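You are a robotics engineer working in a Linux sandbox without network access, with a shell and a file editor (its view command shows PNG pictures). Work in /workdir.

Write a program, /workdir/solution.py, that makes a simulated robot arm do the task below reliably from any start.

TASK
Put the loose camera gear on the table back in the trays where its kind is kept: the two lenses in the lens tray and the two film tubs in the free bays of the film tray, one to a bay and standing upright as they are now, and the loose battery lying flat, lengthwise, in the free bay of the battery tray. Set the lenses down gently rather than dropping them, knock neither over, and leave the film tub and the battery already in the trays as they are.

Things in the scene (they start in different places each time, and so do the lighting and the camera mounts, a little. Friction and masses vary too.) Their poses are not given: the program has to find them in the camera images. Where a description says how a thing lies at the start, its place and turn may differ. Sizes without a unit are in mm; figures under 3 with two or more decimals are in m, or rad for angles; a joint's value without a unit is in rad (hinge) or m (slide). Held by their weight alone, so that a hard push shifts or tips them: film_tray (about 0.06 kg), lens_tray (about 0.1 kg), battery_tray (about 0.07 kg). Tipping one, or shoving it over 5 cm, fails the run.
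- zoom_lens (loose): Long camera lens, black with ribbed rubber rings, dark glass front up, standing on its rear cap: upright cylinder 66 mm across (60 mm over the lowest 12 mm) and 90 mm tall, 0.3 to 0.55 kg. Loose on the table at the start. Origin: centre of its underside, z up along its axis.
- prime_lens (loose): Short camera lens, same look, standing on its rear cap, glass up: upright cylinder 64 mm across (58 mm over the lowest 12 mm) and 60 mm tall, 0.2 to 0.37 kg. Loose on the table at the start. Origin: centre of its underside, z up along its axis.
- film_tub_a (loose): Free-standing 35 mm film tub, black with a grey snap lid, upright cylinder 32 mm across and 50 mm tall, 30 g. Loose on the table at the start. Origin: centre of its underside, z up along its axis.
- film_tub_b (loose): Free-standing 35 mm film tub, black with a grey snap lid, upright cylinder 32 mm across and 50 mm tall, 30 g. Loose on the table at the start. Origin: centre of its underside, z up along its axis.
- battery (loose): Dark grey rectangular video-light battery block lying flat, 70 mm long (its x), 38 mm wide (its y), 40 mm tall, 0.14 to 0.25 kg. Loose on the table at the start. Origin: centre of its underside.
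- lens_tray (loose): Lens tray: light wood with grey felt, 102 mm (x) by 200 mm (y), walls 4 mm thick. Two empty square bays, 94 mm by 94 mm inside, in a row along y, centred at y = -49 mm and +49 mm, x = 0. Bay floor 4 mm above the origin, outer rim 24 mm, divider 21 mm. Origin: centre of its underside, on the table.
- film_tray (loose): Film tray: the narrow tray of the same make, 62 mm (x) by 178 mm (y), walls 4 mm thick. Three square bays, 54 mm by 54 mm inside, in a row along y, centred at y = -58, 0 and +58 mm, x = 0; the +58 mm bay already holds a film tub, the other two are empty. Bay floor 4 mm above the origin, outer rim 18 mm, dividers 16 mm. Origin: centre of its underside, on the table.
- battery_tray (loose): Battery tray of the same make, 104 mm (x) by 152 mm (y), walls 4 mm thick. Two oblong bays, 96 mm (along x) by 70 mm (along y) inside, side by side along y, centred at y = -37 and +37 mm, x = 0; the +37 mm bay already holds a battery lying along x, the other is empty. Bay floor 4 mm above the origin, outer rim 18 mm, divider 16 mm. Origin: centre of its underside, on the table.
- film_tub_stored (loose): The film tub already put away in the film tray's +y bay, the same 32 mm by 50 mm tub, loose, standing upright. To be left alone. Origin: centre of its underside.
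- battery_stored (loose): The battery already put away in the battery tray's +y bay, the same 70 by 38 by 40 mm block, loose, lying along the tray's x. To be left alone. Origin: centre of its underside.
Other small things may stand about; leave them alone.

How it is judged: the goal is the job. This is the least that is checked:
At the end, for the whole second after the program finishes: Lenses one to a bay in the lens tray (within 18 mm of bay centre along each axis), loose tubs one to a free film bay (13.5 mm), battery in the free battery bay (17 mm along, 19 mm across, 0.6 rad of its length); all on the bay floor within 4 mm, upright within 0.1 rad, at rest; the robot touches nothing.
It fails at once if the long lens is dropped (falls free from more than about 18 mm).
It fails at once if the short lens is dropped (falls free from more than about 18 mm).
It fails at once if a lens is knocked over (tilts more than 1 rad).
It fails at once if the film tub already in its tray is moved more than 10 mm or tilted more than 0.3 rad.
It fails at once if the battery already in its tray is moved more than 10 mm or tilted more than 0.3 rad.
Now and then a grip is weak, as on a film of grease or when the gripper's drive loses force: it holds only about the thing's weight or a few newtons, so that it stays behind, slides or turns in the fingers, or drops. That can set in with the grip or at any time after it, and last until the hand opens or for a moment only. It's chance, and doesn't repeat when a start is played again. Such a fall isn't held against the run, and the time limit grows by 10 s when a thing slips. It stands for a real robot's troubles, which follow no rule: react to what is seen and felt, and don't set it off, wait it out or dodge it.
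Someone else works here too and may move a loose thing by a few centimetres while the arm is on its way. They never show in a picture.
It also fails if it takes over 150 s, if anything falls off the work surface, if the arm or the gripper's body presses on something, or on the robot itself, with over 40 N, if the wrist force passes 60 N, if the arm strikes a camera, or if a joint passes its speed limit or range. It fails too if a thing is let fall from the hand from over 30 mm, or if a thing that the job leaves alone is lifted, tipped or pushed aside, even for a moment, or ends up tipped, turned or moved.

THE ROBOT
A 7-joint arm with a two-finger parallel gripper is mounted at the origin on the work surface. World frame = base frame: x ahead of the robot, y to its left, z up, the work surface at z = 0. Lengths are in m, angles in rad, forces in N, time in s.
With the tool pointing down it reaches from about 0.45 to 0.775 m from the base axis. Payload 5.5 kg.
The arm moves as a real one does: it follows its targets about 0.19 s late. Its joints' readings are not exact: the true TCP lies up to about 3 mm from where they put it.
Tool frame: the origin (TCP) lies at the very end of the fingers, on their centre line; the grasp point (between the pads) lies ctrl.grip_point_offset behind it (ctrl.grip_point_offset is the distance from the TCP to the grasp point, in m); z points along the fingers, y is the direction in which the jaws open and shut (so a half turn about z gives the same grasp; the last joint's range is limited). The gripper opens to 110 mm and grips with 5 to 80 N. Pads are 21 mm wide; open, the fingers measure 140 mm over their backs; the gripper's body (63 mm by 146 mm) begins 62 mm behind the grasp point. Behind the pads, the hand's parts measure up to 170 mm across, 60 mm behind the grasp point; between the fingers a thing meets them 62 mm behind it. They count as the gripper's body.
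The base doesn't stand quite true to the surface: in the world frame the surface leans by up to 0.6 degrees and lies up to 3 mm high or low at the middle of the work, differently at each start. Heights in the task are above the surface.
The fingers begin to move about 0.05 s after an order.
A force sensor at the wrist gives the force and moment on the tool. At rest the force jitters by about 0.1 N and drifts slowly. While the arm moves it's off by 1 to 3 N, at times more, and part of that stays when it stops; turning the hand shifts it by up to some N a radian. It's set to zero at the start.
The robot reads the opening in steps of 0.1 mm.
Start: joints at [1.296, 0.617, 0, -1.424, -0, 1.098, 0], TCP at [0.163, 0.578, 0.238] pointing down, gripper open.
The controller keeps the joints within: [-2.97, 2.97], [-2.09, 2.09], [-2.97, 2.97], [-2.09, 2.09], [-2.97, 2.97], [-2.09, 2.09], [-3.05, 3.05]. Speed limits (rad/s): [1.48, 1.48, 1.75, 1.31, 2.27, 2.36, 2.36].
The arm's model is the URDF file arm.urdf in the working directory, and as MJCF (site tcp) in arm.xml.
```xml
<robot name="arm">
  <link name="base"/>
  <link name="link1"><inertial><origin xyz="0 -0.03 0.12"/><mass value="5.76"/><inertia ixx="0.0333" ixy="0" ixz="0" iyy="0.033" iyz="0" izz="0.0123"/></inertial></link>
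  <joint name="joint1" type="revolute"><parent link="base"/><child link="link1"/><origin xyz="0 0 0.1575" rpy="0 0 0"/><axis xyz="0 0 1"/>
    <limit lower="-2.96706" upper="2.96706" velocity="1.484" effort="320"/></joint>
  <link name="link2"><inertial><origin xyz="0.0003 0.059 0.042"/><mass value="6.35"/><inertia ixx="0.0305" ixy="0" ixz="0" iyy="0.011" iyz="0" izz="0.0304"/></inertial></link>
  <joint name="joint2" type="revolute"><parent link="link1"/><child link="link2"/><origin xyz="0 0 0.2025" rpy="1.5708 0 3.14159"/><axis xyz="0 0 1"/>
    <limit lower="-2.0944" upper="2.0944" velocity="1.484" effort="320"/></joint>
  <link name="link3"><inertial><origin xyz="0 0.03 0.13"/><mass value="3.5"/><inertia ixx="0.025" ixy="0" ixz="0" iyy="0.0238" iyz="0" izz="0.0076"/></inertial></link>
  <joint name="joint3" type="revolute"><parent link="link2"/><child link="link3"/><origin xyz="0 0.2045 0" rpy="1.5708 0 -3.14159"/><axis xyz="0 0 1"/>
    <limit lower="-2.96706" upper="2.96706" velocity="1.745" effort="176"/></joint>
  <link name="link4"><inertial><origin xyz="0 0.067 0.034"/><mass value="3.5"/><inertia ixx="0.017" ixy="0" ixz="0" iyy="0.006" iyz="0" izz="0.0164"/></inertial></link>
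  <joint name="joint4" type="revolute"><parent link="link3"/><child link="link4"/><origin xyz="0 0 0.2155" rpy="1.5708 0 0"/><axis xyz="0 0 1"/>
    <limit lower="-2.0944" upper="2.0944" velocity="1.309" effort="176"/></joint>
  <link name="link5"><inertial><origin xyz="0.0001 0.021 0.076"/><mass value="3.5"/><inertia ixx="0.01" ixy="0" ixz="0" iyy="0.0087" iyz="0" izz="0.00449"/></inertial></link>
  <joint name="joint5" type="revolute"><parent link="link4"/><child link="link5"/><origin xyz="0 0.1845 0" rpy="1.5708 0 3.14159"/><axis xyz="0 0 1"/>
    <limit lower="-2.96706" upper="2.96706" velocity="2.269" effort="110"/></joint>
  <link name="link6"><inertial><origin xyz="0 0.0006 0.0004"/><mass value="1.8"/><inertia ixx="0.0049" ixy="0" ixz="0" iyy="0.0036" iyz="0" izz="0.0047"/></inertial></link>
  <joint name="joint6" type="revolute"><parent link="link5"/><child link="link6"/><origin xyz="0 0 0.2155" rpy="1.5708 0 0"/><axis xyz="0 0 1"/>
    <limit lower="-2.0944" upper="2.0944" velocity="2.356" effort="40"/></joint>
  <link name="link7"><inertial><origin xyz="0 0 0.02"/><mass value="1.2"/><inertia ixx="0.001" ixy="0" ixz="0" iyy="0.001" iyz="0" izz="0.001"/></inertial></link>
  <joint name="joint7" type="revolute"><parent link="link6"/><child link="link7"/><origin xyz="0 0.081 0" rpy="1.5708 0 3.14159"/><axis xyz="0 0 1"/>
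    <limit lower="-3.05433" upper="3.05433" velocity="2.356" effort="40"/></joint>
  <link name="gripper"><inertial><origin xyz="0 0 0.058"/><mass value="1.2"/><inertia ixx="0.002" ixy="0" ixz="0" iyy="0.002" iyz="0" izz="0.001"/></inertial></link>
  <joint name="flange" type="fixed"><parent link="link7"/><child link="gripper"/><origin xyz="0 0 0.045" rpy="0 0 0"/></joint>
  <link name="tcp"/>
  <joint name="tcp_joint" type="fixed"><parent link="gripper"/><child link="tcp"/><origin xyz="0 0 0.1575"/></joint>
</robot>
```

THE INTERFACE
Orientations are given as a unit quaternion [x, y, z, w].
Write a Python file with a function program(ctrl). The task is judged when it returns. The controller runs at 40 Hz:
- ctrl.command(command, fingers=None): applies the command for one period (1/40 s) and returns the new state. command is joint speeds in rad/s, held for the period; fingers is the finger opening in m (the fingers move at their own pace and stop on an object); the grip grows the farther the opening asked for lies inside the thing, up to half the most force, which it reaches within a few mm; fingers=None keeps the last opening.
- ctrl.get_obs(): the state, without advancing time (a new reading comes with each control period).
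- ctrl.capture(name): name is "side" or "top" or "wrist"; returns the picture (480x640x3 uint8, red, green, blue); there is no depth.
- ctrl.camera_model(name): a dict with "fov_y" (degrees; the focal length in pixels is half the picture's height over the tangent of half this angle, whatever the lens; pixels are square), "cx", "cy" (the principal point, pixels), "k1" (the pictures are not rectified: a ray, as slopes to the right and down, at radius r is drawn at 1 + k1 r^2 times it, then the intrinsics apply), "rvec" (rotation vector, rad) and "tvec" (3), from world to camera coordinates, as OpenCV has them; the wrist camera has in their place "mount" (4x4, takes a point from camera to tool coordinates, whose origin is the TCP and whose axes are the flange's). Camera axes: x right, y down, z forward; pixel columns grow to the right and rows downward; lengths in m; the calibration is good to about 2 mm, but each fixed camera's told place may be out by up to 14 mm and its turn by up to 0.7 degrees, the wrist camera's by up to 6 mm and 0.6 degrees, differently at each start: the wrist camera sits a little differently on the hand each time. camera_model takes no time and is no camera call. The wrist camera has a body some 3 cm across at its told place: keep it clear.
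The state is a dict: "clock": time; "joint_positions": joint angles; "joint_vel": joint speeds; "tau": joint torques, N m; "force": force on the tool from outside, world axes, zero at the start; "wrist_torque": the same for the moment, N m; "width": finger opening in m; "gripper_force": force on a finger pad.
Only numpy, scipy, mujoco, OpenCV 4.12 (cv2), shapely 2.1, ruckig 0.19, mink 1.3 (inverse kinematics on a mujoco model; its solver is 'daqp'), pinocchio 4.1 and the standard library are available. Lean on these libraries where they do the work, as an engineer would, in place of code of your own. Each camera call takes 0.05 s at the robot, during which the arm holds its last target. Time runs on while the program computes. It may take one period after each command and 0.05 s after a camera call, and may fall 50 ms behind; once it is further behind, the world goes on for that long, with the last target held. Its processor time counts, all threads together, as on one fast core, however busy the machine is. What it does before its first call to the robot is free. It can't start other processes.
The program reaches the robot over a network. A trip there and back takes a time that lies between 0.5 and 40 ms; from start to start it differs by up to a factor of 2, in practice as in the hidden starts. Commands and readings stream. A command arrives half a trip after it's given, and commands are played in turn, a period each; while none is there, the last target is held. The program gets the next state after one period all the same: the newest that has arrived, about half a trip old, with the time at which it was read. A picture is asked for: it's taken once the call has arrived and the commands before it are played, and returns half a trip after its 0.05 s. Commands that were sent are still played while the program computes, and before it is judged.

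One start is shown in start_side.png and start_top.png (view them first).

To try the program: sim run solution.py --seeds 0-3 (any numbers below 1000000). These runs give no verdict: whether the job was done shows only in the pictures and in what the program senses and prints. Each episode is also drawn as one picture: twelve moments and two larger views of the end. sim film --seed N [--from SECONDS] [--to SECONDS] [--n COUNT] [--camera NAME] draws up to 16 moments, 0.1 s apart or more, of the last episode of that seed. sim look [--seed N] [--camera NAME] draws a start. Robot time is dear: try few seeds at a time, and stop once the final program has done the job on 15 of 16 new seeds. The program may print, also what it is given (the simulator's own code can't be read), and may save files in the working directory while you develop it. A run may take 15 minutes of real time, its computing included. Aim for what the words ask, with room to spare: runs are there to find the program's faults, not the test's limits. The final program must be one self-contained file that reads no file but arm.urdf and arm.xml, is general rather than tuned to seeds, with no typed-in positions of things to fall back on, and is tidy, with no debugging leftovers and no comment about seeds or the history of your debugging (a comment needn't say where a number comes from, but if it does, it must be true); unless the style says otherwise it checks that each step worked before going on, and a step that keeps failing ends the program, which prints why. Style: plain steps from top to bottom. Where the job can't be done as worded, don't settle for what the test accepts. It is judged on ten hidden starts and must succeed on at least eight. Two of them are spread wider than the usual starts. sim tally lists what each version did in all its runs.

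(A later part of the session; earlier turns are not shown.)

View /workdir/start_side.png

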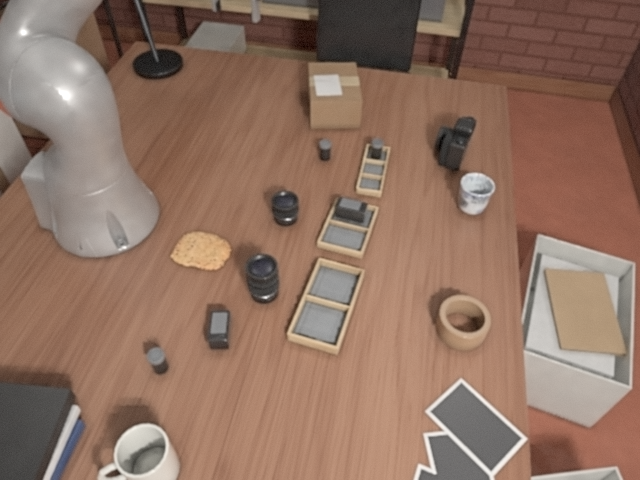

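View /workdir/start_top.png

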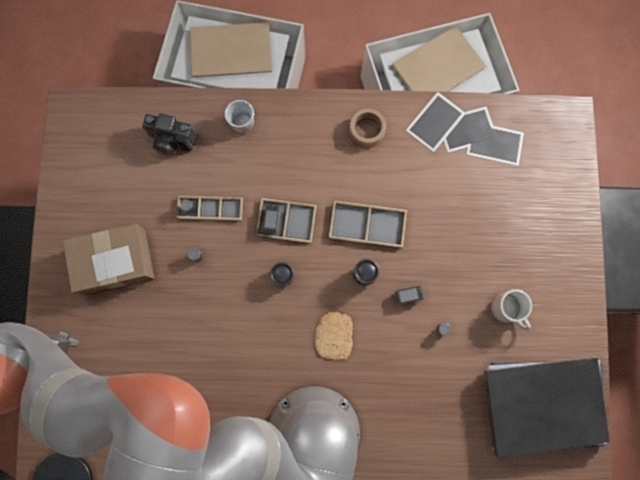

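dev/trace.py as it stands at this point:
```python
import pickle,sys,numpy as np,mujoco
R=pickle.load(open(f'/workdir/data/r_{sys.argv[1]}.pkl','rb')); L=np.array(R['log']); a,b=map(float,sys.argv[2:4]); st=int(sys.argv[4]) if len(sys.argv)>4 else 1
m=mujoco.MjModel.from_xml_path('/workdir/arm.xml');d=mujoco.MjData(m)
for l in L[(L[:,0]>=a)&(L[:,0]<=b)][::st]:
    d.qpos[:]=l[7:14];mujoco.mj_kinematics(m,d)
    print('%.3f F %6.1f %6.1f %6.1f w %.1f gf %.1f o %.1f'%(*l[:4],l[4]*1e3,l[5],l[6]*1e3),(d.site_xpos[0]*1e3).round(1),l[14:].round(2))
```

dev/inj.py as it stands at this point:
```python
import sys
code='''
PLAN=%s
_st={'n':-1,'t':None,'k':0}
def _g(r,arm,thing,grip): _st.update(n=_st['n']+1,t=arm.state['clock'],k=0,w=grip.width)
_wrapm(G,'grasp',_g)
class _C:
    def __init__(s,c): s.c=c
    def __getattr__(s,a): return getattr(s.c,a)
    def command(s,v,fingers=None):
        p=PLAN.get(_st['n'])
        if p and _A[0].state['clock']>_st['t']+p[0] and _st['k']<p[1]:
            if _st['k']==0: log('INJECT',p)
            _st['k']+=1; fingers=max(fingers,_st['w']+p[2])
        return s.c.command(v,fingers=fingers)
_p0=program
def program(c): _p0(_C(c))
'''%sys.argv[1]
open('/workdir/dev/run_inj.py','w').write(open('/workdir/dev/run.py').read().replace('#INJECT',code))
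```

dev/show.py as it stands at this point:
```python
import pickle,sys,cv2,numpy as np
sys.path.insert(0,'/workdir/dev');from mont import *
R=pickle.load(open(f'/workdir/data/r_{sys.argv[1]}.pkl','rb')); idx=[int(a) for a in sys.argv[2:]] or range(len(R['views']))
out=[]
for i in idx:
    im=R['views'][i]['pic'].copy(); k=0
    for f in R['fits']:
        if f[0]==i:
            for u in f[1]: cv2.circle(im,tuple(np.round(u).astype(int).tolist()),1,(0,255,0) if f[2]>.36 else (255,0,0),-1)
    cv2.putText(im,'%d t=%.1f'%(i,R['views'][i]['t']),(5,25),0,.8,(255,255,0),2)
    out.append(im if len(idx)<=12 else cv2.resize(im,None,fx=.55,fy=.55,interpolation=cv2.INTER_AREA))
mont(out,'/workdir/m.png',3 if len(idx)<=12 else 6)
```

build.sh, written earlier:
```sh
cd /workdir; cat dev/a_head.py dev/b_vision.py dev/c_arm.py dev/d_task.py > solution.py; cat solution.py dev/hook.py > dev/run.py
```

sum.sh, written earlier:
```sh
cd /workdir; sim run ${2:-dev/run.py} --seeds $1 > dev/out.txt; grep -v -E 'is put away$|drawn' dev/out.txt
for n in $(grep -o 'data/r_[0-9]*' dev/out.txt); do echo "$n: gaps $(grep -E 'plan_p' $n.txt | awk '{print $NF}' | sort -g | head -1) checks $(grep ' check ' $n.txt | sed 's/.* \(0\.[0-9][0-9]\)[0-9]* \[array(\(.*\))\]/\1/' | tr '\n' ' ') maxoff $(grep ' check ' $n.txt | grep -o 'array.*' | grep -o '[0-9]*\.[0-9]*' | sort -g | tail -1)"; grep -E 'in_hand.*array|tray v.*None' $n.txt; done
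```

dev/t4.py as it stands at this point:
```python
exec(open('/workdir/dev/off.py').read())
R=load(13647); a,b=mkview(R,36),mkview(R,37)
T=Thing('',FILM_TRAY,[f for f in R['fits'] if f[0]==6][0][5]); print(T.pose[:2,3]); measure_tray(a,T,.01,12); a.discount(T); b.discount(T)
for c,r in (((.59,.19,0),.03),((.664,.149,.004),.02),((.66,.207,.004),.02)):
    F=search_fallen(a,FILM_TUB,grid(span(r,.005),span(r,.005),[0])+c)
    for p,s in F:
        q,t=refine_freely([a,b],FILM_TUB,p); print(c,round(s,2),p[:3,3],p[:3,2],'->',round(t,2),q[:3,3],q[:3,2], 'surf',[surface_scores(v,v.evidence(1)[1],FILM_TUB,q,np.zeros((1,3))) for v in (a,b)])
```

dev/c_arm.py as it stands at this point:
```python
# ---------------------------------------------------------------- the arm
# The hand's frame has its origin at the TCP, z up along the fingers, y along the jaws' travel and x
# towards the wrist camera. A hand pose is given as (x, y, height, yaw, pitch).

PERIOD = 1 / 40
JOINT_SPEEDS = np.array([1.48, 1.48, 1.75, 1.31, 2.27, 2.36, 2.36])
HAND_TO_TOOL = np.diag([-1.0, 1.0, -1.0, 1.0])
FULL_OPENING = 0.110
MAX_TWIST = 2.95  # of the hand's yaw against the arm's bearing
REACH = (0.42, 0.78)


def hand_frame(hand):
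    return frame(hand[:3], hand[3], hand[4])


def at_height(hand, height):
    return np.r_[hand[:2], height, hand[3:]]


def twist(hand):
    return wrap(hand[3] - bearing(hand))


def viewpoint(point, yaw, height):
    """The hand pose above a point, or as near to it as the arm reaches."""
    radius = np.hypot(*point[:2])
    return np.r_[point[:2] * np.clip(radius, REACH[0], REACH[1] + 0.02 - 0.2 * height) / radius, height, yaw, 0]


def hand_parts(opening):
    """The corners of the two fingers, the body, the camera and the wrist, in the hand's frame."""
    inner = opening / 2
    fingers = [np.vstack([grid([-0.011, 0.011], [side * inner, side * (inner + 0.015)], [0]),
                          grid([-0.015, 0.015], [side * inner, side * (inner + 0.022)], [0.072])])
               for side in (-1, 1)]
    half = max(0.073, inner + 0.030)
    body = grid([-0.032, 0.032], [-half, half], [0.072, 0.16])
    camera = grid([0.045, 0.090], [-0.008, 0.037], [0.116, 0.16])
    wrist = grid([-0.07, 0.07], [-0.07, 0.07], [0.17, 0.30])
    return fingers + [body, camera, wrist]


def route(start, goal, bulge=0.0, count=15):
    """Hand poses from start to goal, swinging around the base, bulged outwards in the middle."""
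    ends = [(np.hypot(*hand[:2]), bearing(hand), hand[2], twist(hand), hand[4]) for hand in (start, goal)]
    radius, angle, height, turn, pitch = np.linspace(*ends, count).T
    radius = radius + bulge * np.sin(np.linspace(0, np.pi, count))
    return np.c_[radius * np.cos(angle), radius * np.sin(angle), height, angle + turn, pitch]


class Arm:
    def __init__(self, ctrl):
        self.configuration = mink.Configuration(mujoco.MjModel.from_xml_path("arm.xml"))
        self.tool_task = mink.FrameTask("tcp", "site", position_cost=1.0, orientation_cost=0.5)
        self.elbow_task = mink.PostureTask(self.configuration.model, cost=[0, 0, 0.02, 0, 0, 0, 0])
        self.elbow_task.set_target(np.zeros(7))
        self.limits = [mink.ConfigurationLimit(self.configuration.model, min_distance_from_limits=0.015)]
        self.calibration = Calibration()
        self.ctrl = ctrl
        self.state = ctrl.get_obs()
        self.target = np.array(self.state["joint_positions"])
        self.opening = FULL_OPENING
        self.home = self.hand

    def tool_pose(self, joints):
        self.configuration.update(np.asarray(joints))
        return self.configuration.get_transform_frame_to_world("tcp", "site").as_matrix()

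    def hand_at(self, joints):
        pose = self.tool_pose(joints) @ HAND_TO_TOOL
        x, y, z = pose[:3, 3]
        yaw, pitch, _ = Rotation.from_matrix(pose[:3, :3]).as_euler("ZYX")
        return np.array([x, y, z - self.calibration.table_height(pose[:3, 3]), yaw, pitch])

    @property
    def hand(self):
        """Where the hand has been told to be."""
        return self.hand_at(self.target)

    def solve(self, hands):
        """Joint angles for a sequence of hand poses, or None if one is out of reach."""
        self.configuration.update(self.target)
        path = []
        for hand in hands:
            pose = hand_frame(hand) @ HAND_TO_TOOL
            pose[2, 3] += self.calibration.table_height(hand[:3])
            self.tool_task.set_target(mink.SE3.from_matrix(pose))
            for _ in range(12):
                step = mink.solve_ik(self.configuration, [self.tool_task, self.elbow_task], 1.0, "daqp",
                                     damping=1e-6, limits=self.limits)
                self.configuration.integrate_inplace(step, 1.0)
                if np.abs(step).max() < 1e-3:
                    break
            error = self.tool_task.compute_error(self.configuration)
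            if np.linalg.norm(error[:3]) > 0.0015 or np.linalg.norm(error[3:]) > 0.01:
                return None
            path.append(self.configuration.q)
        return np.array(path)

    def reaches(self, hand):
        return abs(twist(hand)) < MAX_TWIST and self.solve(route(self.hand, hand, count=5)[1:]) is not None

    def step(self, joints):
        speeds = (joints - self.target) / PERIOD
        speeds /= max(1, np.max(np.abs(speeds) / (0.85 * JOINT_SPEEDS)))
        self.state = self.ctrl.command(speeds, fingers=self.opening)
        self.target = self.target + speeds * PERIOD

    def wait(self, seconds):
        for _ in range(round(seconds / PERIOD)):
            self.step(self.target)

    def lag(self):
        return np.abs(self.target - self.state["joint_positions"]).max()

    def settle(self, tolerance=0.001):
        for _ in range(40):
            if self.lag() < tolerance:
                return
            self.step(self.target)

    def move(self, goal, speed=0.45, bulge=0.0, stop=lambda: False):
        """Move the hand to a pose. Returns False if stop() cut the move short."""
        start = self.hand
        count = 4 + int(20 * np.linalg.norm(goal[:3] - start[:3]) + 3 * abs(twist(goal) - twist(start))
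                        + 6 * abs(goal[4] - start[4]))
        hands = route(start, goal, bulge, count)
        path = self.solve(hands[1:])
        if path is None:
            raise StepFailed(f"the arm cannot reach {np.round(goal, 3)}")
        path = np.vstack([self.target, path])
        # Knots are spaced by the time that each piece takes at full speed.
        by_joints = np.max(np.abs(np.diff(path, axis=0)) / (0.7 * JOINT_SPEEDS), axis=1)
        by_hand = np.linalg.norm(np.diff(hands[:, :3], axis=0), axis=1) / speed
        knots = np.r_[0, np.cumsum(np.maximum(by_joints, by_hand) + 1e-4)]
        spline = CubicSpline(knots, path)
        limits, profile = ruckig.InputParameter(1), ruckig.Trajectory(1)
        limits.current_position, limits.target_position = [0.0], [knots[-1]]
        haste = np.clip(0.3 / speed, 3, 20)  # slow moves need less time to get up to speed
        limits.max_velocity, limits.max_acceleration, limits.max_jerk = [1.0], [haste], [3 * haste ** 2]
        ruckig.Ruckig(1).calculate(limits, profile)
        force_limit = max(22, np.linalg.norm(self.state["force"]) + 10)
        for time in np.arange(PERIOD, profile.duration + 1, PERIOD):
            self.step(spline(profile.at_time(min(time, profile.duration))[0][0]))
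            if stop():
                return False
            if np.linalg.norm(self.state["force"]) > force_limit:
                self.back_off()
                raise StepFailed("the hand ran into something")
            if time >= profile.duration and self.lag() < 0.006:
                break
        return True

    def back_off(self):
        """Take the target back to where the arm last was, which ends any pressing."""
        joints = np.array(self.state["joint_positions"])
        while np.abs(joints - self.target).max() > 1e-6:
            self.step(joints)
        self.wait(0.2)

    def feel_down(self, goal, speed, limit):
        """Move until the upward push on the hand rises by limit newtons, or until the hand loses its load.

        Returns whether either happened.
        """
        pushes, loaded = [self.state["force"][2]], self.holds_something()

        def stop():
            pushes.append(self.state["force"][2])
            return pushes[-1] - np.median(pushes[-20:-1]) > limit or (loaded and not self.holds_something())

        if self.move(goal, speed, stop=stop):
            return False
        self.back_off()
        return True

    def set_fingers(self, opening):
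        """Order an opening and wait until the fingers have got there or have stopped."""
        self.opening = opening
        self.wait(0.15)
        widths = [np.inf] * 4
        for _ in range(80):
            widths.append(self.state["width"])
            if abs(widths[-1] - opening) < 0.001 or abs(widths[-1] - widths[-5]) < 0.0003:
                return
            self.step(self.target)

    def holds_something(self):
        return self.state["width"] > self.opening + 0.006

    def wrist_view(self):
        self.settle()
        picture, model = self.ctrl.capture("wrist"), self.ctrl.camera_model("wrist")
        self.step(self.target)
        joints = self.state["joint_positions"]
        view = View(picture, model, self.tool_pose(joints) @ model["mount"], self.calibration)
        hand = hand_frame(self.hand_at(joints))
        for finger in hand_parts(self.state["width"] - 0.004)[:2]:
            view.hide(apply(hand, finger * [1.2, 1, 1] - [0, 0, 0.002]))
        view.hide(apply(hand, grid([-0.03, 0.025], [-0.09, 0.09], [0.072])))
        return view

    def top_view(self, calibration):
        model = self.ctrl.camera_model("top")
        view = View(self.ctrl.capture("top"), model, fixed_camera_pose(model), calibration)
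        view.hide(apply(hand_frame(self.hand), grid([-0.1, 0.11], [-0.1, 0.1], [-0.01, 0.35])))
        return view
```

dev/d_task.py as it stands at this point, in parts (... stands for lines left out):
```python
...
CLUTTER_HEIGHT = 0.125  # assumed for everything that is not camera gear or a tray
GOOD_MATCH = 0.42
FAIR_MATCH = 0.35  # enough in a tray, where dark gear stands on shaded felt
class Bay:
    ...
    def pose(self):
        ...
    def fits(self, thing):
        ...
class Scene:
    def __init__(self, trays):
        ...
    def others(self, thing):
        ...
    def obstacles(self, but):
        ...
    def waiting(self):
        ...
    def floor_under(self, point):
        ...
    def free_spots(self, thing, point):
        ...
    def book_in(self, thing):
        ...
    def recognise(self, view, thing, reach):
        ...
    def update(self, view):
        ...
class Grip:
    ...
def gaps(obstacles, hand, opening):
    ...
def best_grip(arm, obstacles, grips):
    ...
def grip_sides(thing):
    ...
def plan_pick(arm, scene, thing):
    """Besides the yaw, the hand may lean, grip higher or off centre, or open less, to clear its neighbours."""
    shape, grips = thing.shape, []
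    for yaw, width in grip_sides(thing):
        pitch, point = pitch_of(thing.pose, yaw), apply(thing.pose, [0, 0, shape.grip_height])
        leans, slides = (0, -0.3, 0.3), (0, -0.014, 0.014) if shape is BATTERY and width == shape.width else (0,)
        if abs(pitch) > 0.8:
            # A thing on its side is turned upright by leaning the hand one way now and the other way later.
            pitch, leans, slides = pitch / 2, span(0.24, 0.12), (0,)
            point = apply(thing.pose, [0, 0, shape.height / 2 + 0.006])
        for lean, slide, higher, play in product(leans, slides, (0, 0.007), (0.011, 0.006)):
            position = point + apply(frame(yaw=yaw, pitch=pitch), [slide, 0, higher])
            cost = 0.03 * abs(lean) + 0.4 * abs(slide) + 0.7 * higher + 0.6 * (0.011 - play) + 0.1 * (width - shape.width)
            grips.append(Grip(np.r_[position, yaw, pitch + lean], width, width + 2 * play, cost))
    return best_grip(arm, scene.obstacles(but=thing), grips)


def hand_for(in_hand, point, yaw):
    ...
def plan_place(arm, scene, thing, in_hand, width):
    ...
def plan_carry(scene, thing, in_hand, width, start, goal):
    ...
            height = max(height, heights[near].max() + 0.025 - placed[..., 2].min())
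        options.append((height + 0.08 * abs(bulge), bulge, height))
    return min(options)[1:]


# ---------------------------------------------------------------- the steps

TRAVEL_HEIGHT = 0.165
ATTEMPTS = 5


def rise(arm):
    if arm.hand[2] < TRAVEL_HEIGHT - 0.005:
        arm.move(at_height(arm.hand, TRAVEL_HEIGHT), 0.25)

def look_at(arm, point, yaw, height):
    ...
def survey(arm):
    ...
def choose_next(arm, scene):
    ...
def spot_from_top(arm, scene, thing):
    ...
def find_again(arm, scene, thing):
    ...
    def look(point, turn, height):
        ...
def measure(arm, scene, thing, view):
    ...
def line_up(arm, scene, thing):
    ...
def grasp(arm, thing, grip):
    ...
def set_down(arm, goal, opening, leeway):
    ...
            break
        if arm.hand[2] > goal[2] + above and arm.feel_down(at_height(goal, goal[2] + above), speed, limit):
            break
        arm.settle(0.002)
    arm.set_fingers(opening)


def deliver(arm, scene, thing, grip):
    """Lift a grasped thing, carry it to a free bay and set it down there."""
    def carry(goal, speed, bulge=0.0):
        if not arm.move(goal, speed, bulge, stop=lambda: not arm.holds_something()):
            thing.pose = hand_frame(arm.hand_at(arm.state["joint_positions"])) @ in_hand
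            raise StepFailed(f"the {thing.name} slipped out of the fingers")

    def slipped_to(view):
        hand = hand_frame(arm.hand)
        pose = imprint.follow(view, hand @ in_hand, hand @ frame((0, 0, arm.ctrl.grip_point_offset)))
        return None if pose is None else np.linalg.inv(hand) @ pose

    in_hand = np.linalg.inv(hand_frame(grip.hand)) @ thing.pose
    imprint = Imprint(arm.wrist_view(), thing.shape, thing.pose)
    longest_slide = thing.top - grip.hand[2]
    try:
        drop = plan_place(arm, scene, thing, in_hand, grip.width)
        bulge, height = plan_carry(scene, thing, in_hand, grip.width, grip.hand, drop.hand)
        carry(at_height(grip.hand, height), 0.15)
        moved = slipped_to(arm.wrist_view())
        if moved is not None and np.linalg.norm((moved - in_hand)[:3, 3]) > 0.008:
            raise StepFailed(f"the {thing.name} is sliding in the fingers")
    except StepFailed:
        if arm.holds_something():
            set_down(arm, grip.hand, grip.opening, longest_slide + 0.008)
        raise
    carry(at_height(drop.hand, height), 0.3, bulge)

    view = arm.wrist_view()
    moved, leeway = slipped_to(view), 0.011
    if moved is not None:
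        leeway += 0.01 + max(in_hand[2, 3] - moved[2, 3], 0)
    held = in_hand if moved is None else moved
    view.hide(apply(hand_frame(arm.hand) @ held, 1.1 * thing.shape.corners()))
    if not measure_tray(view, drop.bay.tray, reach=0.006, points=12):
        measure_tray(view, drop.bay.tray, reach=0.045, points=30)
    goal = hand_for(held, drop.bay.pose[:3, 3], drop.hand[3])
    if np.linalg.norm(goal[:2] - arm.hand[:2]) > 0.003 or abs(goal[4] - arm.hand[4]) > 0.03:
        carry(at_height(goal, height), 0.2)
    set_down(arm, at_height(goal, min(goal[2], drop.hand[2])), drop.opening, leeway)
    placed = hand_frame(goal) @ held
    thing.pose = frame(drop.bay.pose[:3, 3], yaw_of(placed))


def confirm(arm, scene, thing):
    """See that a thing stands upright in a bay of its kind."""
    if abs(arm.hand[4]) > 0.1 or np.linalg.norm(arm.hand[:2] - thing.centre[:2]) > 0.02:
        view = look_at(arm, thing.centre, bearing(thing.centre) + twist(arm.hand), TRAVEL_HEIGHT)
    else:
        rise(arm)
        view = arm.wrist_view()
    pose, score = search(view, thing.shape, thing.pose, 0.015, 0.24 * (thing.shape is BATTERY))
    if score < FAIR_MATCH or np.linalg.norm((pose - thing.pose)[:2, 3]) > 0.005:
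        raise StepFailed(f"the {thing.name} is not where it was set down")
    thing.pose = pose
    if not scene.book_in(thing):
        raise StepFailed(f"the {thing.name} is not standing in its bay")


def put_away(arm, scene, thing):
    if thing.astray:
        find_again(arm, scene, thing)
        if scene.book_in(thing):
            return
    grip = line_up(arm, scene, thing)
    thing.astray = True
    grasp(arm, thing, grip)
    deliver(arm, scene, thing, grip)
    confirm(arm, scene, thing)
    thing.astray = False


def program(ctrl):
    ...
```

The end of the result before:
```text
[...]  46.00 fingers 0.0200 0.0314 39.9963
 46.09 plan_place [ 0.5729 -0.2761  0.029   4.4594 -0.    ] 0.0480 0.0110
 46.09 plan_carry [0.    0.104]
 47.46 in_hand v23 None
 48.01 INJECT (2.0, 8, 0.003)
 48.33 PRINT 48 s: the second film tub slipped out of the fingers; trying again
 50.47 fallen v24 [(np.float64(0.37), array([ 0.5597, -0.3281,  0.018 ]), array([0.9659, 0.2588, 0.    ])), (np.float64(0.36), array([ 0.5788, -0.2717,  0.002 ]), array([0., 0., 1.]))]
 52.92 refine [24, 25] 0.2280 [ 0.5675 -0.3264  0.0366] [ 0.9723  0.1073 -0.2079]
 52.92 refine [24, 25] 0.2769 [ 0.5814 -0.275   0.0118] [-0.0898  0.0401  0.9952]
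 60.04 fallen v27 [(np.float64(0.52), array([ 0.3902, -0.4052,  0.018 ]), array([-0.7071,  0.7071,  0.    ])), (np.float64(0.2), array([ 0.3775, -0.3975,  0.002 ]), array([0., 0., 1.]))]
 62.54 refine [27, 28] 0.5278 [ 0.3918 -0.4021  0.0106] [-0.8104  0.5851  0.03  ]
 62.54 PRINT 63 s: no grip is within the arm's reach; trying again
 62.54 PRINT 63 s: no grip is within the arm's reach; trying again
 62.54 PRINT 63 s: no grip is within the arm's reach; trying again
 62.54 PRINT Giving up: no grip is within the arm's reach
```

```bash
cd /workdir; cat > dev/t5.py <<'E'
exec(open('/workdir/dev/off.py').read())
class C:
    def get_obs(s): return {'joint_positions':np.array([1.296,.617,0,-1.424,0,1.098,0]),'force':np.zeros(3),'clock':0}
    def command(s,v,fingers=None): s.n+=1; return {'joint_positions':arm.target+v*PERIOD,'force':np.zeros(3),'clock':0}
c=C();c.n=0;arm=Arm(c)
tr=[Thing('t',s,frame((.66,y,0))) for s,y in ((LENS_TRAY,-.3),(BATTERY_TRAY,0),(FILM_TRAY,.3))]
for r in (.42,.47,.52,.57,.62,.67,.72):
    row=[]
    for az in np.arange(12)*np.pi/6+.1:
        sc=Scene([Thing('t',t.shape,t.pose) for t in tr]); sc.stored=[Thing('s',FILM_TUB,sc.bays[-1].pose)]; sc.bays[-1].holds=sc.stored[0]
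        b=-.9; t=Thing('x',FILM_TUB,frame((r*np.cos(b),r*np.sin(b),.016),b+az,np.pi/2)@frame((0,0,-.025))); sc.gear=[t]
        arm.target=C().get_obs()['joint_positions']; arm.move(viewpoint(t.centre,b+.9,.19)); st='plan'; c.n=0
        try:
            g=plan_pick(arm,sc,t); st='above'; arm.move(at_height(g.hand,TRAVEL_HEIGHT)); st='down'; arm.move(g.hand); ih=np.linalg.inv(hand_frame(g.hand))@t.pose
            st='place'; d=plan_place(arm,sc,t,ih,.032); bu,h=plan_carry(sc,t,ih,.032,g.hand,d.hand); st='lift'; arm.move(at_height(g.hand,h)); st='carry'; arm.move(at_height(d.hand,h),.3,bu); st='set'; arm.move(d.hand); st='rise'; rise(arm); st='look'; arm.move(viewpoint(d.hand,d.hand[3],.165)); st='ok%d'%(c.n/40)
        except StepFailed as e: pass
        row.append('%-6s'%st)
    print(r,*row)
E
OMP_NUM_THREADS=1 python dev/t5.py
```

```text
0.42 ok8    ok8    ok7    ok7    plan   plan   plan   plan   above  ok9    ok9    ok9   
0.47 ok8    ok8    ok8    ok7    above  plan   plan   plan   ok9    ok9    ok9    ok9   
0.52 ok8    ok8    ok8    ok8    ok8    plan   plan   above  ok9    ok9    ok9    ok9   
0.57 ok9    ok8    ok8    ok8    ok8    above  ok9    ok9    ok9    ok9    ok9    ok9   
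0.62 ok9    ok9    ok8    ok8    ok8    ok10   ok10   ok9    ok9    ok9    ok10   ok10  
0.67 plan   ok9    ok8    ok8    ok8    ok10   ok10   ok9    ok9    ok9    down   ok10  
0.72 plan   plan   down   ok8    ok8    ok10   ok10   ok9    ok9    ok9    plan   plan
```

```bash
cd /workdir; python - <<'E'
s=open('dev/c_arm.py').read()
s=s.replace('''        return abs(twist(hand)) < MAX_TWIST and self.solve(route(self.hand, hand, count=5)[1:]) is not None
''','''        """Whether the hand can come down onto a pose from the travel height."""
        above = at_height(hand, TRAVEL_HEIGHT)
        hands = np.vstack([route(self.hand, above, count=6)[1:], route(above, hand, count=4)[1:]])
        return abs(twist(hand)) < MAX_TWIST and self.solve(hands) is not None
''').replace('REACH = (0.42, 0.78)\n','REACH = (0.42, 0.78)\nTRAVEL_HEIGHT = 0.165\n')
open('dev/c_arm.py','w').write(s)
s=open('dev/d_task.py').read()
s=s.replace('TRAVEL_HEIGHT = 0.165\n','')
s=s.replace('''            pitch, leans, slides = pitch / 2,''','''            # Gripped from straight above, as a last resort, it can at least be laid in a better place.
            grips.append(Grip(np.r_[thing.centre, yaw, 0], width, width + 0.016, cost=0.08))
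            pitch, leans, slides = pitch / 2,''')
s=s.replace('''def confirm(''','''def lay_aside(arm, scene, thing, grip):
    """Lay a thing that is held on its side on a free spot, across the arm, where the hand can lean to it."""
    in_hand = np.linalg.inv(hand_frame(grip.hand)) @ thing.pose
    height = -apply(in_hand, thing.shape.corners())[:, 2].min()
    grips = [Grip(np.r_[radius * np.cos(angle), radius * np.sin(angle), height, angle + turn, 0], grip.width,
                  grip.opening, cost=0.01 * abs(angle - bearing(grip.hand)))
             for radius, angle, turn in product((0.48, 0.54, 0.6), span(0.7, 0.1), (-np.pi / 2, np.pi / 2))]
    outlines, heights = scene.obstacles(but=thing)
    spot = best_grip(arm, (shapely.buffer(outlines, 0.05), heights), grips).hand
    bulge, height = plan_carry(scene, thing, in_hand, grip.width, grip.hand, spot)
    arm.move(at_height(grip.hand, height), 0.15)
    arm.move(at_height(spot, height), 0.3, bulge)
    set_down(arm, spot, grip.opening, 0.025)
    thing.pose = hand_frame(spot) @ in_hand


def confirm(''')
s=s.replace('''    deliver(arm, scene, thing, grip)
''','''    if abs(pitch_of(thing.pose, grip.hand[3]) - grip.hand[4]) > 1.2:
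        lay_aside(arm, scene, thing, grip)
        raise StepFailed(f"the {thing.name} could not be stood up where it lay")
    deliver(arm, scene, thing, grip)
''')
open('dev/d_task.py','w').write(s)
E
for a in "3481 14.5" "2029 15.5" "30189 15.8" "66576 13.4"; do set -- $a; python dev/trace.py $1 $2 $(python -c "print($2+.03)") | head -1; grep "Lens 0.09" data/r_$1.txt | awk -v t=$2 '$1>t-3 && $1<t+5'; done
sh dev/build.sh; python dev/inj.py "{2:(2.0,8,0.003)}"; sh dev/sum.sh 8 dev/run_inj.py; f=$(ls -t data/r_*.txt|head -1); awk '$1>45.5' $f | grep -v -E 'TrayShape|search|feel False'
```

```text
14.508 F   -1.8   -0.8    0.8 w 86.0 gf 0.0 o 86.0 [474.4 -29.5 133.2] [-0.01  0.    0.01]
 13.98   search v7 Lens 0.0900 reach 0.0120 score 0.32 at [ 0.4865 -0.0324  0.    ] moved [14.  -2.4]
 15.19   search v8 Lens 0.0900 reach 0.0120 score 0.30 at [ 0.4741 -0.0266  0.    ] moved [-2.4  2. ]
15.500 F    0.4    1.5    0.9 w 86.0 gf 0.0 o 86.0 [455.3 206.4 154.6] [-0.02  0.   -0.02]
 14.78   search v7 Lens 0.0900 reach 0.0120 score 0.29 at [0.4655 0.204  0.    ] moved [13.  4.]
 16.33   search v8 Lens 0.0900 reach 0.0120 score 0.20 at [0.4631 0.2088 0.    ] moved [8.  2.4]
15.800 F    3.2   -0.1   -0.1 w 110.0 gf 0.0 o 110.0 [ 423.5 -241.9  170.2] [-0.14  0.03 -0.02]
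 14.05   search v7 Lens 0.0900 reach 0.0120 score 0.33 at [0.4771 0.3113 0.    ] moved [14.6  8.8]
 16.46   search v8 Lens 0.0900 reach 0.0120 score 0.67 at [ 0.3854 -0.2845  0.    ] moved [10.4 13. ]
 16.46   search v8 Lens 0.0900 reach 0.0690 score 0.67 at [ 0.3854 -0.2845  0.    ] moved [10.4 13. ]
 18.12   search v9 Lens 0.0900 reach 0.0120 score 0.66 at [ 0.3858 -0.2849  0.    ] moved [ 0.4 -0.4]
13.408 F   -2.2   -2.1   -1.7 w 110.0 gf 0.0 o 110.0 [574.1  56.3 189.1] [-0.14  0.    0.02]
 12.06   search v2 Lens 0.0900 reach 0.0120 score 0.66 at [0.5534 0.0075 0.    ] moved [4.6 3. ]
 12.06   search v3 Lens 0.0900 reach 0.0120 score 0.09 at [ 0.4363 -0.2047  0.    ] moved [ 7.  -0.2]
 14.05   search v7 Lens 0.0900 reach 0.0120 score 0.65 at [ 0.5694 -0.0025  0.    ] moved [ 16. -10.]
 15.97   search v8 Lens 0.0900 reach 0.0120 score 0.71 at [ 0.5704 -0.0021  0.    ] moved [1.  0.4]
seed 8: ran (91.62 s, 4.0 s of it while the program computed)
  peaks (forces smoothed over 0.04 s; joint_speed as a share of its limit): {'wrist_N': 15.23, 'joint_speed': 0.7}; upsets: ['zoom_lens was moved 16 mm at 15.7 s']
  printed:
    47 s: the second film tub slipped out of the fingers; trying again
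    Everything is put away.
    data/r_30189
1 run
data/r_30189: gaps 0.0070 checks 0.59 0.54 0.68 0.64 0.84  maxoff 1.9801
 58.38 in_hand v29 (array([ -1.,   0., -14.]), np.float64(5.812519434514064e-26))
 45.81 fingers 0.0200 0.0314 39.9961
 45.90 plan_place [ 0.5729 -0.2761  0.029   4.4591 -0.    ] 0.0480 0.0110
 45.90 plan_carry [0.    0.104]
 46.52 PRINT 47 s: the second film tub slipped out of the fingers; trying again
 47.83 INJECT (2.0, 8, 0.003)
 49.02 fallen v23 [(np.float64(0.65), array([ 0.4611, -0.1358,  0.002 ]), array([0., 0., 1.])), (np.float64(0.39), array([ 0.432 , -0.1373,  0.018 ]), array([0.9659, 0.2588, 0.    ]))]
 51.45 refine [23, 24] 0.6794 [ 0.4542 -0.1388 -0.0036] [0.1688 0.0792 0.9825]
 51.45 plan_pick second film tub [ 0.4626 -0.1342  0.025   0.5236  0.    ] 0.0540 0.0250
 52.48 plan_pick second film tub [ 0.463  -0.1338  0.025   0.5236  0.    ] 0.0540 0.0250
 55.27 fingers 0.0200 0.0314 39.9969
 55.35 plan_place [ 0.581  -0.3335  0.029   0.1394 -0.    ] 0.0480 0.0110
 55.35 plan_carry [-0.05   0.079]
 56.53 in_hand v28 None
 58.38 in_hand v29 (array([ -1.,   0., -14.]), np.float64(5.812519434514064e-26))
 58.38 tray v29 film tray [ 0.5732 -0.2751]
 62.13 feel True left 8.0
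 62.36 fingers 0.0480 0.0472 0.0000
 63.72 check second film tub 0.6894 [array([1.4416, 0.2041])]
 63.72 PRINT 64 s: the second film tub is put away
 63.72 plan_pick first film tub [ 0.418  -0.1752  0.025   0.2618  0.    ] 0.0540 0.0250
 63.72 plan_pick first film tub [ 0.418  -0.1752  0.025   0.2618  0.    ] 0.0540 0.0250
 65.45 plan_pick first film tub [ 0.4166 -0.1772  0.025   0.2618  0.    ] 0.0540 0.0250
 68.26 fingers 0.0200 0.0314 39.9959
 68.35 plan_place [ 0.5732 -0.2751  0.029   1.7085 -0.    ] 0.0480 0.0110
 68.35 plan_carry [0.    0.104]
 69.72 in_hand v34 None
 71.73 in_hand v35 None
 71.73 tray v35 film tray [ 0.5713 -0.2754]
 75.47 feel True left 6.5
 75.69 fingers 0.0480 0.0472 0.0000
 77.11 check first film tub 0.6406 [array([-0.2817, -1.9801])]
 77.11 PRINT 77 s: the first film tub is put away
 77.11 plan_pick battery [0.4581 0.0578 0.021  0.2833 0.    ] 0.0600 0.0210
 77.11 plan_pick battery [0.4581 0.0578 0.021  0.2833 0.    ] 0.0600 0.0210
 79.30 plan_pick battery [0.4575 0.0572 0.021  0.2967 0.    ] 0.0600 0.0210
 82.12 fingers 0.0260 0.0378 40.0001
 82.21 plan_place [ 0.5651 -0.0779  0.025  -0.1243 -0.    ] 0.0460 0.0070
 82.21 plan_carry [0.   0.09]
 83.49 in_hand v40 None
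 85.04 in_hand v41 None
 85.04 tray v41 battery tray [ 0.5699 -0.0412]
 88.62 feel True left 6.5
 88.80 fingers 0.0460 0.0451 0.0000
 90.23 check battery 0.8417 [array([0.5445, 0.4728])]
 90.23 PRINT 90 s: the battery is put away
 90.23 PRINT Everything is put away.
```

```bash
cd /workdir; cat dev/out.txt | head -8; python dev/trace.py 30189 45.6 46.8 1; python dev/show.py 30189 22 23 27 28 29; sim tally
```

View /workdir/m.png

```text
seed 8: ran (91.62 s, 4.0 s of it while the program computed)
  peaks (forces smoothed over 0.04 s; joint_speed as a share of its limit): {'wrist_N': 15.23, 'joint_speed': 0.7}; upsets: ['zoom_lens was moved 16 mm at 15.7 s']
  printed:
    29 s: the second lens is put away
    41 s: the first lens is put away
    47 s: the second film tub slipped out of the fingers; trying again
    64 s: the second film tub is put away
    77 s: the first film tub is put away
45.608 F    3.4    3.8    0.1 w 52.4 gf 0.0 o 20.0 [ 461.  -135.8   26. ] [-0.   -0.01 -0.03]
45.633 F    3.3    4.0    0.0 w 47.2 gf 0.0 o 20.0 [ 461.  -135.8   25.9] [-0.01  0.   -0.03]
45.658 F    3.4    3.9    0.0 w 39.8 gf 0.0 o 20.0 [ 461.  -135.8   25.9] [-0.   -0.   -0.03]
45.683 F    2.5    4.1    0.5 w 32.0 gf 1.2 o 20.0 [ 461.  -135.8   25.9] [-0.14 -0.2  -0.04]
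45.708 F    3.1    3.9    1.5 w 31.4 gf 40.0 o 20.0 [ 461.  -135.8   25.9] [ 0.02  0.07 -0.04]
45.733 F    3.1    3.8    1.8 w 31.4 gf 40.0 o 20.0 [ 461.  -135.8   25.9] [ 0.01  0.05 -0.03]
45.758 F    2.9    3.8    2.1 w 31.4 gf 40.0 o 20.0 [ 461.  -135.8   25.9] [ 0.01  0.07 -0.03]
45.783 F    2.9    3.9    2.2 w 31.4 gf 40.0 o 20.0 [ 461.  -135.8   25.9] [ 0.03  0.08 -0.02]
45.808 F    2.8    3.9    2.5 w 31.4 gf 40.0 o 20.0 [ 461.  -135.8   25.9] [ 0.01  0.09 -0.04]
45.900 F    3.4    3.9   -0.1 w 31.7 gf 9.5 o 20.0 [ 461.  -135.8   25.9] [-0.01 -0.01 -0.02]
45.925 F    3.5    3.7   -0.2 w 31.9 gf 4.0 o 20.0 [ 461.  -135.8   25.8] [-0.01 -0.02 -0.05]
45.950 F    3.4    3.7    0.0 w 31.9 gf 2.0 o 20.0 [ 461.  -135.8   25.8] [-0.02 -0.   -0.02]
45.975 F    3.3    3.6    0.1 w 31.9 gf 1.5 o 20.0 [ 461.  -135.8   25.8] [ 0.   -0.01 -0.03]
46.000 F    3.4    3.6   -0.1 w 31.9 gf 1.4 o 20.0 [ 461.  -135.8   25.8] [-0.   -0.01 -0.03]
46.025 F    3.4    3.7   -0.2 w 31.9 gf 1.3 o 20.0 [ 461.  -135.8   25.9] [-0.01 -0.01 -0.03]
46.050 F    3.3    3.8   -0.1 w 31.9 gf 1.3 o 20.0 [ 461.  -135.8   25.9] [-0.   -0.01 -0.03]
46.075 F    3.1    3.8   -0.3 w 31.9 gf 1.3 o 20.0 [ 461.  -135.8   26. ] [-0.02  0.   -0.03]
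46.100 F    3.6    3.7   -0.6 w 31.9 gf 1.3 o 20.0 [ 461.  -135.8   26.2] [ 0.    0.   -0.04]
46.125 F    3.5    3.8   -0.7 w 31.9 gf 1.3 o 20.0 [ 461.  -135.8   26.4] [-0.01 -0.01 -0.04]
46.150 F    3.7    3.9   -0.9 w 31.9 gf 1.3 o 20.0 [ 461.  -135.8   26.9] [-0.02 -0.03 -0.02]
46.175 F    4.0    3.2   -1.0 w 31.9 gf 1.3 o 20.0 [ 460.9 -135.8   27.5] [-0.01 -0.01 -0.03]
46.200 F    4.1    3.3   -1.4 w 31.9 gf 1.3 o 20.0 [ 460.9 -135.8   28.3] [-0.01 -0.01 -0.04]
46.225 F    4.5    3.5   -1.1 w 31.9 gf 1.3 o 20.0 [ 460.9 -135.8   29.2] [-0.02 -0.01 -0.04]
46.250 F    3.6    3.5   -1.0 w 31.9 gf 1.3 o 20.0 [ 460.9 -135.8   30.5] [-0.01 -0.01 -0.04]
46.275 F    3.9    3.6   -1.3 w 31.9 gf 1.3 o 20.0 [ 460.9 -135.8   31.9] [-0.02 -0.02 -0.02]
46.300 F    3.2    2.9   -1.3 w 31.9 gf 1.3 o 20.0 [ 460.9 -135.8   33.6] [-0.02 -0.01 -0.04]
46.325 F    3.0    3.6   -1.0 w 31.9 gf 1.3 o 20.0 [ 460.9 -135.8   35.6] [-0.   -0.02 -0.02]
46.350 F    3.0    3.7   -0.0 w 31.9 gf 1.3 o 20.0 [ 460.9 -135.8   37.8] [-0.01 -0.01 -0.03]
46.375 F    4.2    3.2   -0.0 w 31.9 gf 1.3 o 20.0 [ 461.  -135.8   40.3] [-0.   -0.01 -0.03]
46.400 F    4.1    3.3   -1.1 w 31.9 gf 1.3 o 20.0 [ 461.  -135.8   42.9] [-0.01  0.   -0.04]
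46.425 F    4.1    3.3   -1.0 w 31.9 gf 1.3 o 20.0 [ 461.  -135.8   45.8] [-0.01  0.01 -0.05]
46.450 F    4.0    3.4   -1.6 w 31.7 gf 1.3 o 20.0 [ 461.  -135.8   48.9] [-0.01 -0.01 -0.03]
46.475 F    3.5    3.7   -1.3 w 30.2 gf 0.0 o 20.0 [ 461.1 -135.8   52.1] [-0.02 -0.02 -0.04]
46.500 F    4.5    4.3   -0.1 w 26.1 gf 0.0 o 20.0 [ 461.1 -135.8   55.4] [-0.02 -0.01 -0.03]
46.525 F    4.0    4.2    0.1 w 23.5 gf 0.0 o 20.0 [ 461.1 -135.8   58.8] [ 0.01 -0.02 -0.04]
46.550 F    2.7    4.3    1.1 w 22.1 gf 0.0 o 20.0 [ 461.1 -135.8   62.3] [-0.01 -0.   -0.05]
46.575 F    3.8    4.7    2.0 w 21.3 gf 0.0 o 20.0 [ 461.2 -135.8   65.8] [-0.    0.01 -0.03]
46.600 F    4.9    5.3    2.6 w 20.7 gf 0.0 o 20.0 [ 461.2 -135.9   69.2] [ 0.   -0.02 -0.04]
46.625 F    2.8    4.1    1.9 w 20.4 gf 0.0 o 20.0 [ 461.3 -135.9   72.3] [-0.02  0.   -0.03]
46.650 F    4.7    4.8    2.5 w 20.3 gf 0.0 o 20.0 [ 461.3 -135.9   75. ] [-0.01 -0.02 -0.03]
46.675 F    4.2    4.6    1.8 w 20.1 gf 0.0 o 20.0 [ 461.3 -135.9   77.2] [-0.   -0.   -0.03]
46.700 F    4.0    5.2    0.9 w 20.1 gf 0.0 o 20.0 [ 461.3 -135.9   79.2] [-0.01 -0.02 -0.03]
46.725 F    3.8    6.0    0.1 w 20.1 gf 0.0 o 20.0 [ 461.3 -135.9   80.9] [-0.01 -0.01 -0.03]
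46.750 F    4.6    4.8    0.0 w 20.0 gf 0.0 o 20.0 [ 461.2 -135.9   82.5] [-0.   -0.02 -0.05]
46.775 F    3.6    4.0   -0.3 w 20.0 gf 0.0 o 20.0 [ 461.2 -135.8   84.1] [-0.01 -0.01 -0.03]
46.800 F    4.0    4.0   -0.7 w 20.0 gf 0.0 o 20.0 [ 461.1 -135.8   85.8] [-0.   -0.02 -0.03]
version 1, dev/p0.py: 1 runs, on seeds 1; peak wrist force 0 N, highest fall 0 mm, largest shift of a thing to be left alone 0 mm
version 2, dev/p1.py: 3 runs, on seeds 3,5,7; peak wrist force 3 N, highest fall 0 mm, largest shift of a thing to be left alone 0 mm
version 3, dev/run.py: 1 runs, on seeds 1; peak wrist force 27 N, highest fall 112 mm, largest shift of a thing to be left alone 26 mm
version 4, dev/run.py: 4 runs, on seeds 2-5; peak wrist force 16 N, highest fall 0 mm, largest shift of a thing to be left alone 0 mm
version 5, dev/run.py: 1 runs, on seeds 4; peak wrist force 19 N, highest fall 0 mm, largest shift of a thing to be left alone 0 mm
version 6, dev/run.py: 6 runs, on seeds 101,115-116,122,136,138; peak wrist force 33 N, highest fall 0 mm, largest shift of a thing to be left alone 0 mm
version 7, dev/run_inj.py: 1 runs, on seeds 6; peak wrist force 66 N, highest fall 0 mm, largest shift of a thing to be left alone 0 mm
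version 8, dev/run_inj.py: 1 runs, on seeds 6; peak wrist force 24 N, highest fall 36 mm, largest shift of a thing to be left alone 0 mm
version 9, dev/run_inj.py: 1 runs, on seeds 6; peak wrist force 23 N, highest fall 29 mm, largest shift of a thing to be left alone 2 mm
version 10, dev/run_inj.py: 1 runs, on seeds 8; peak wrist force 6 N, highest fall 43 mm, largest shift of a thing to be left alone 2 mm
version 11, dev/run_inj.py: 1 runs, on seeds 8; peak wrist force 15 N, highest fall 0 mm, largest shift of a thing to be left alone 0 mm
The program as it stands hasn't run.
```

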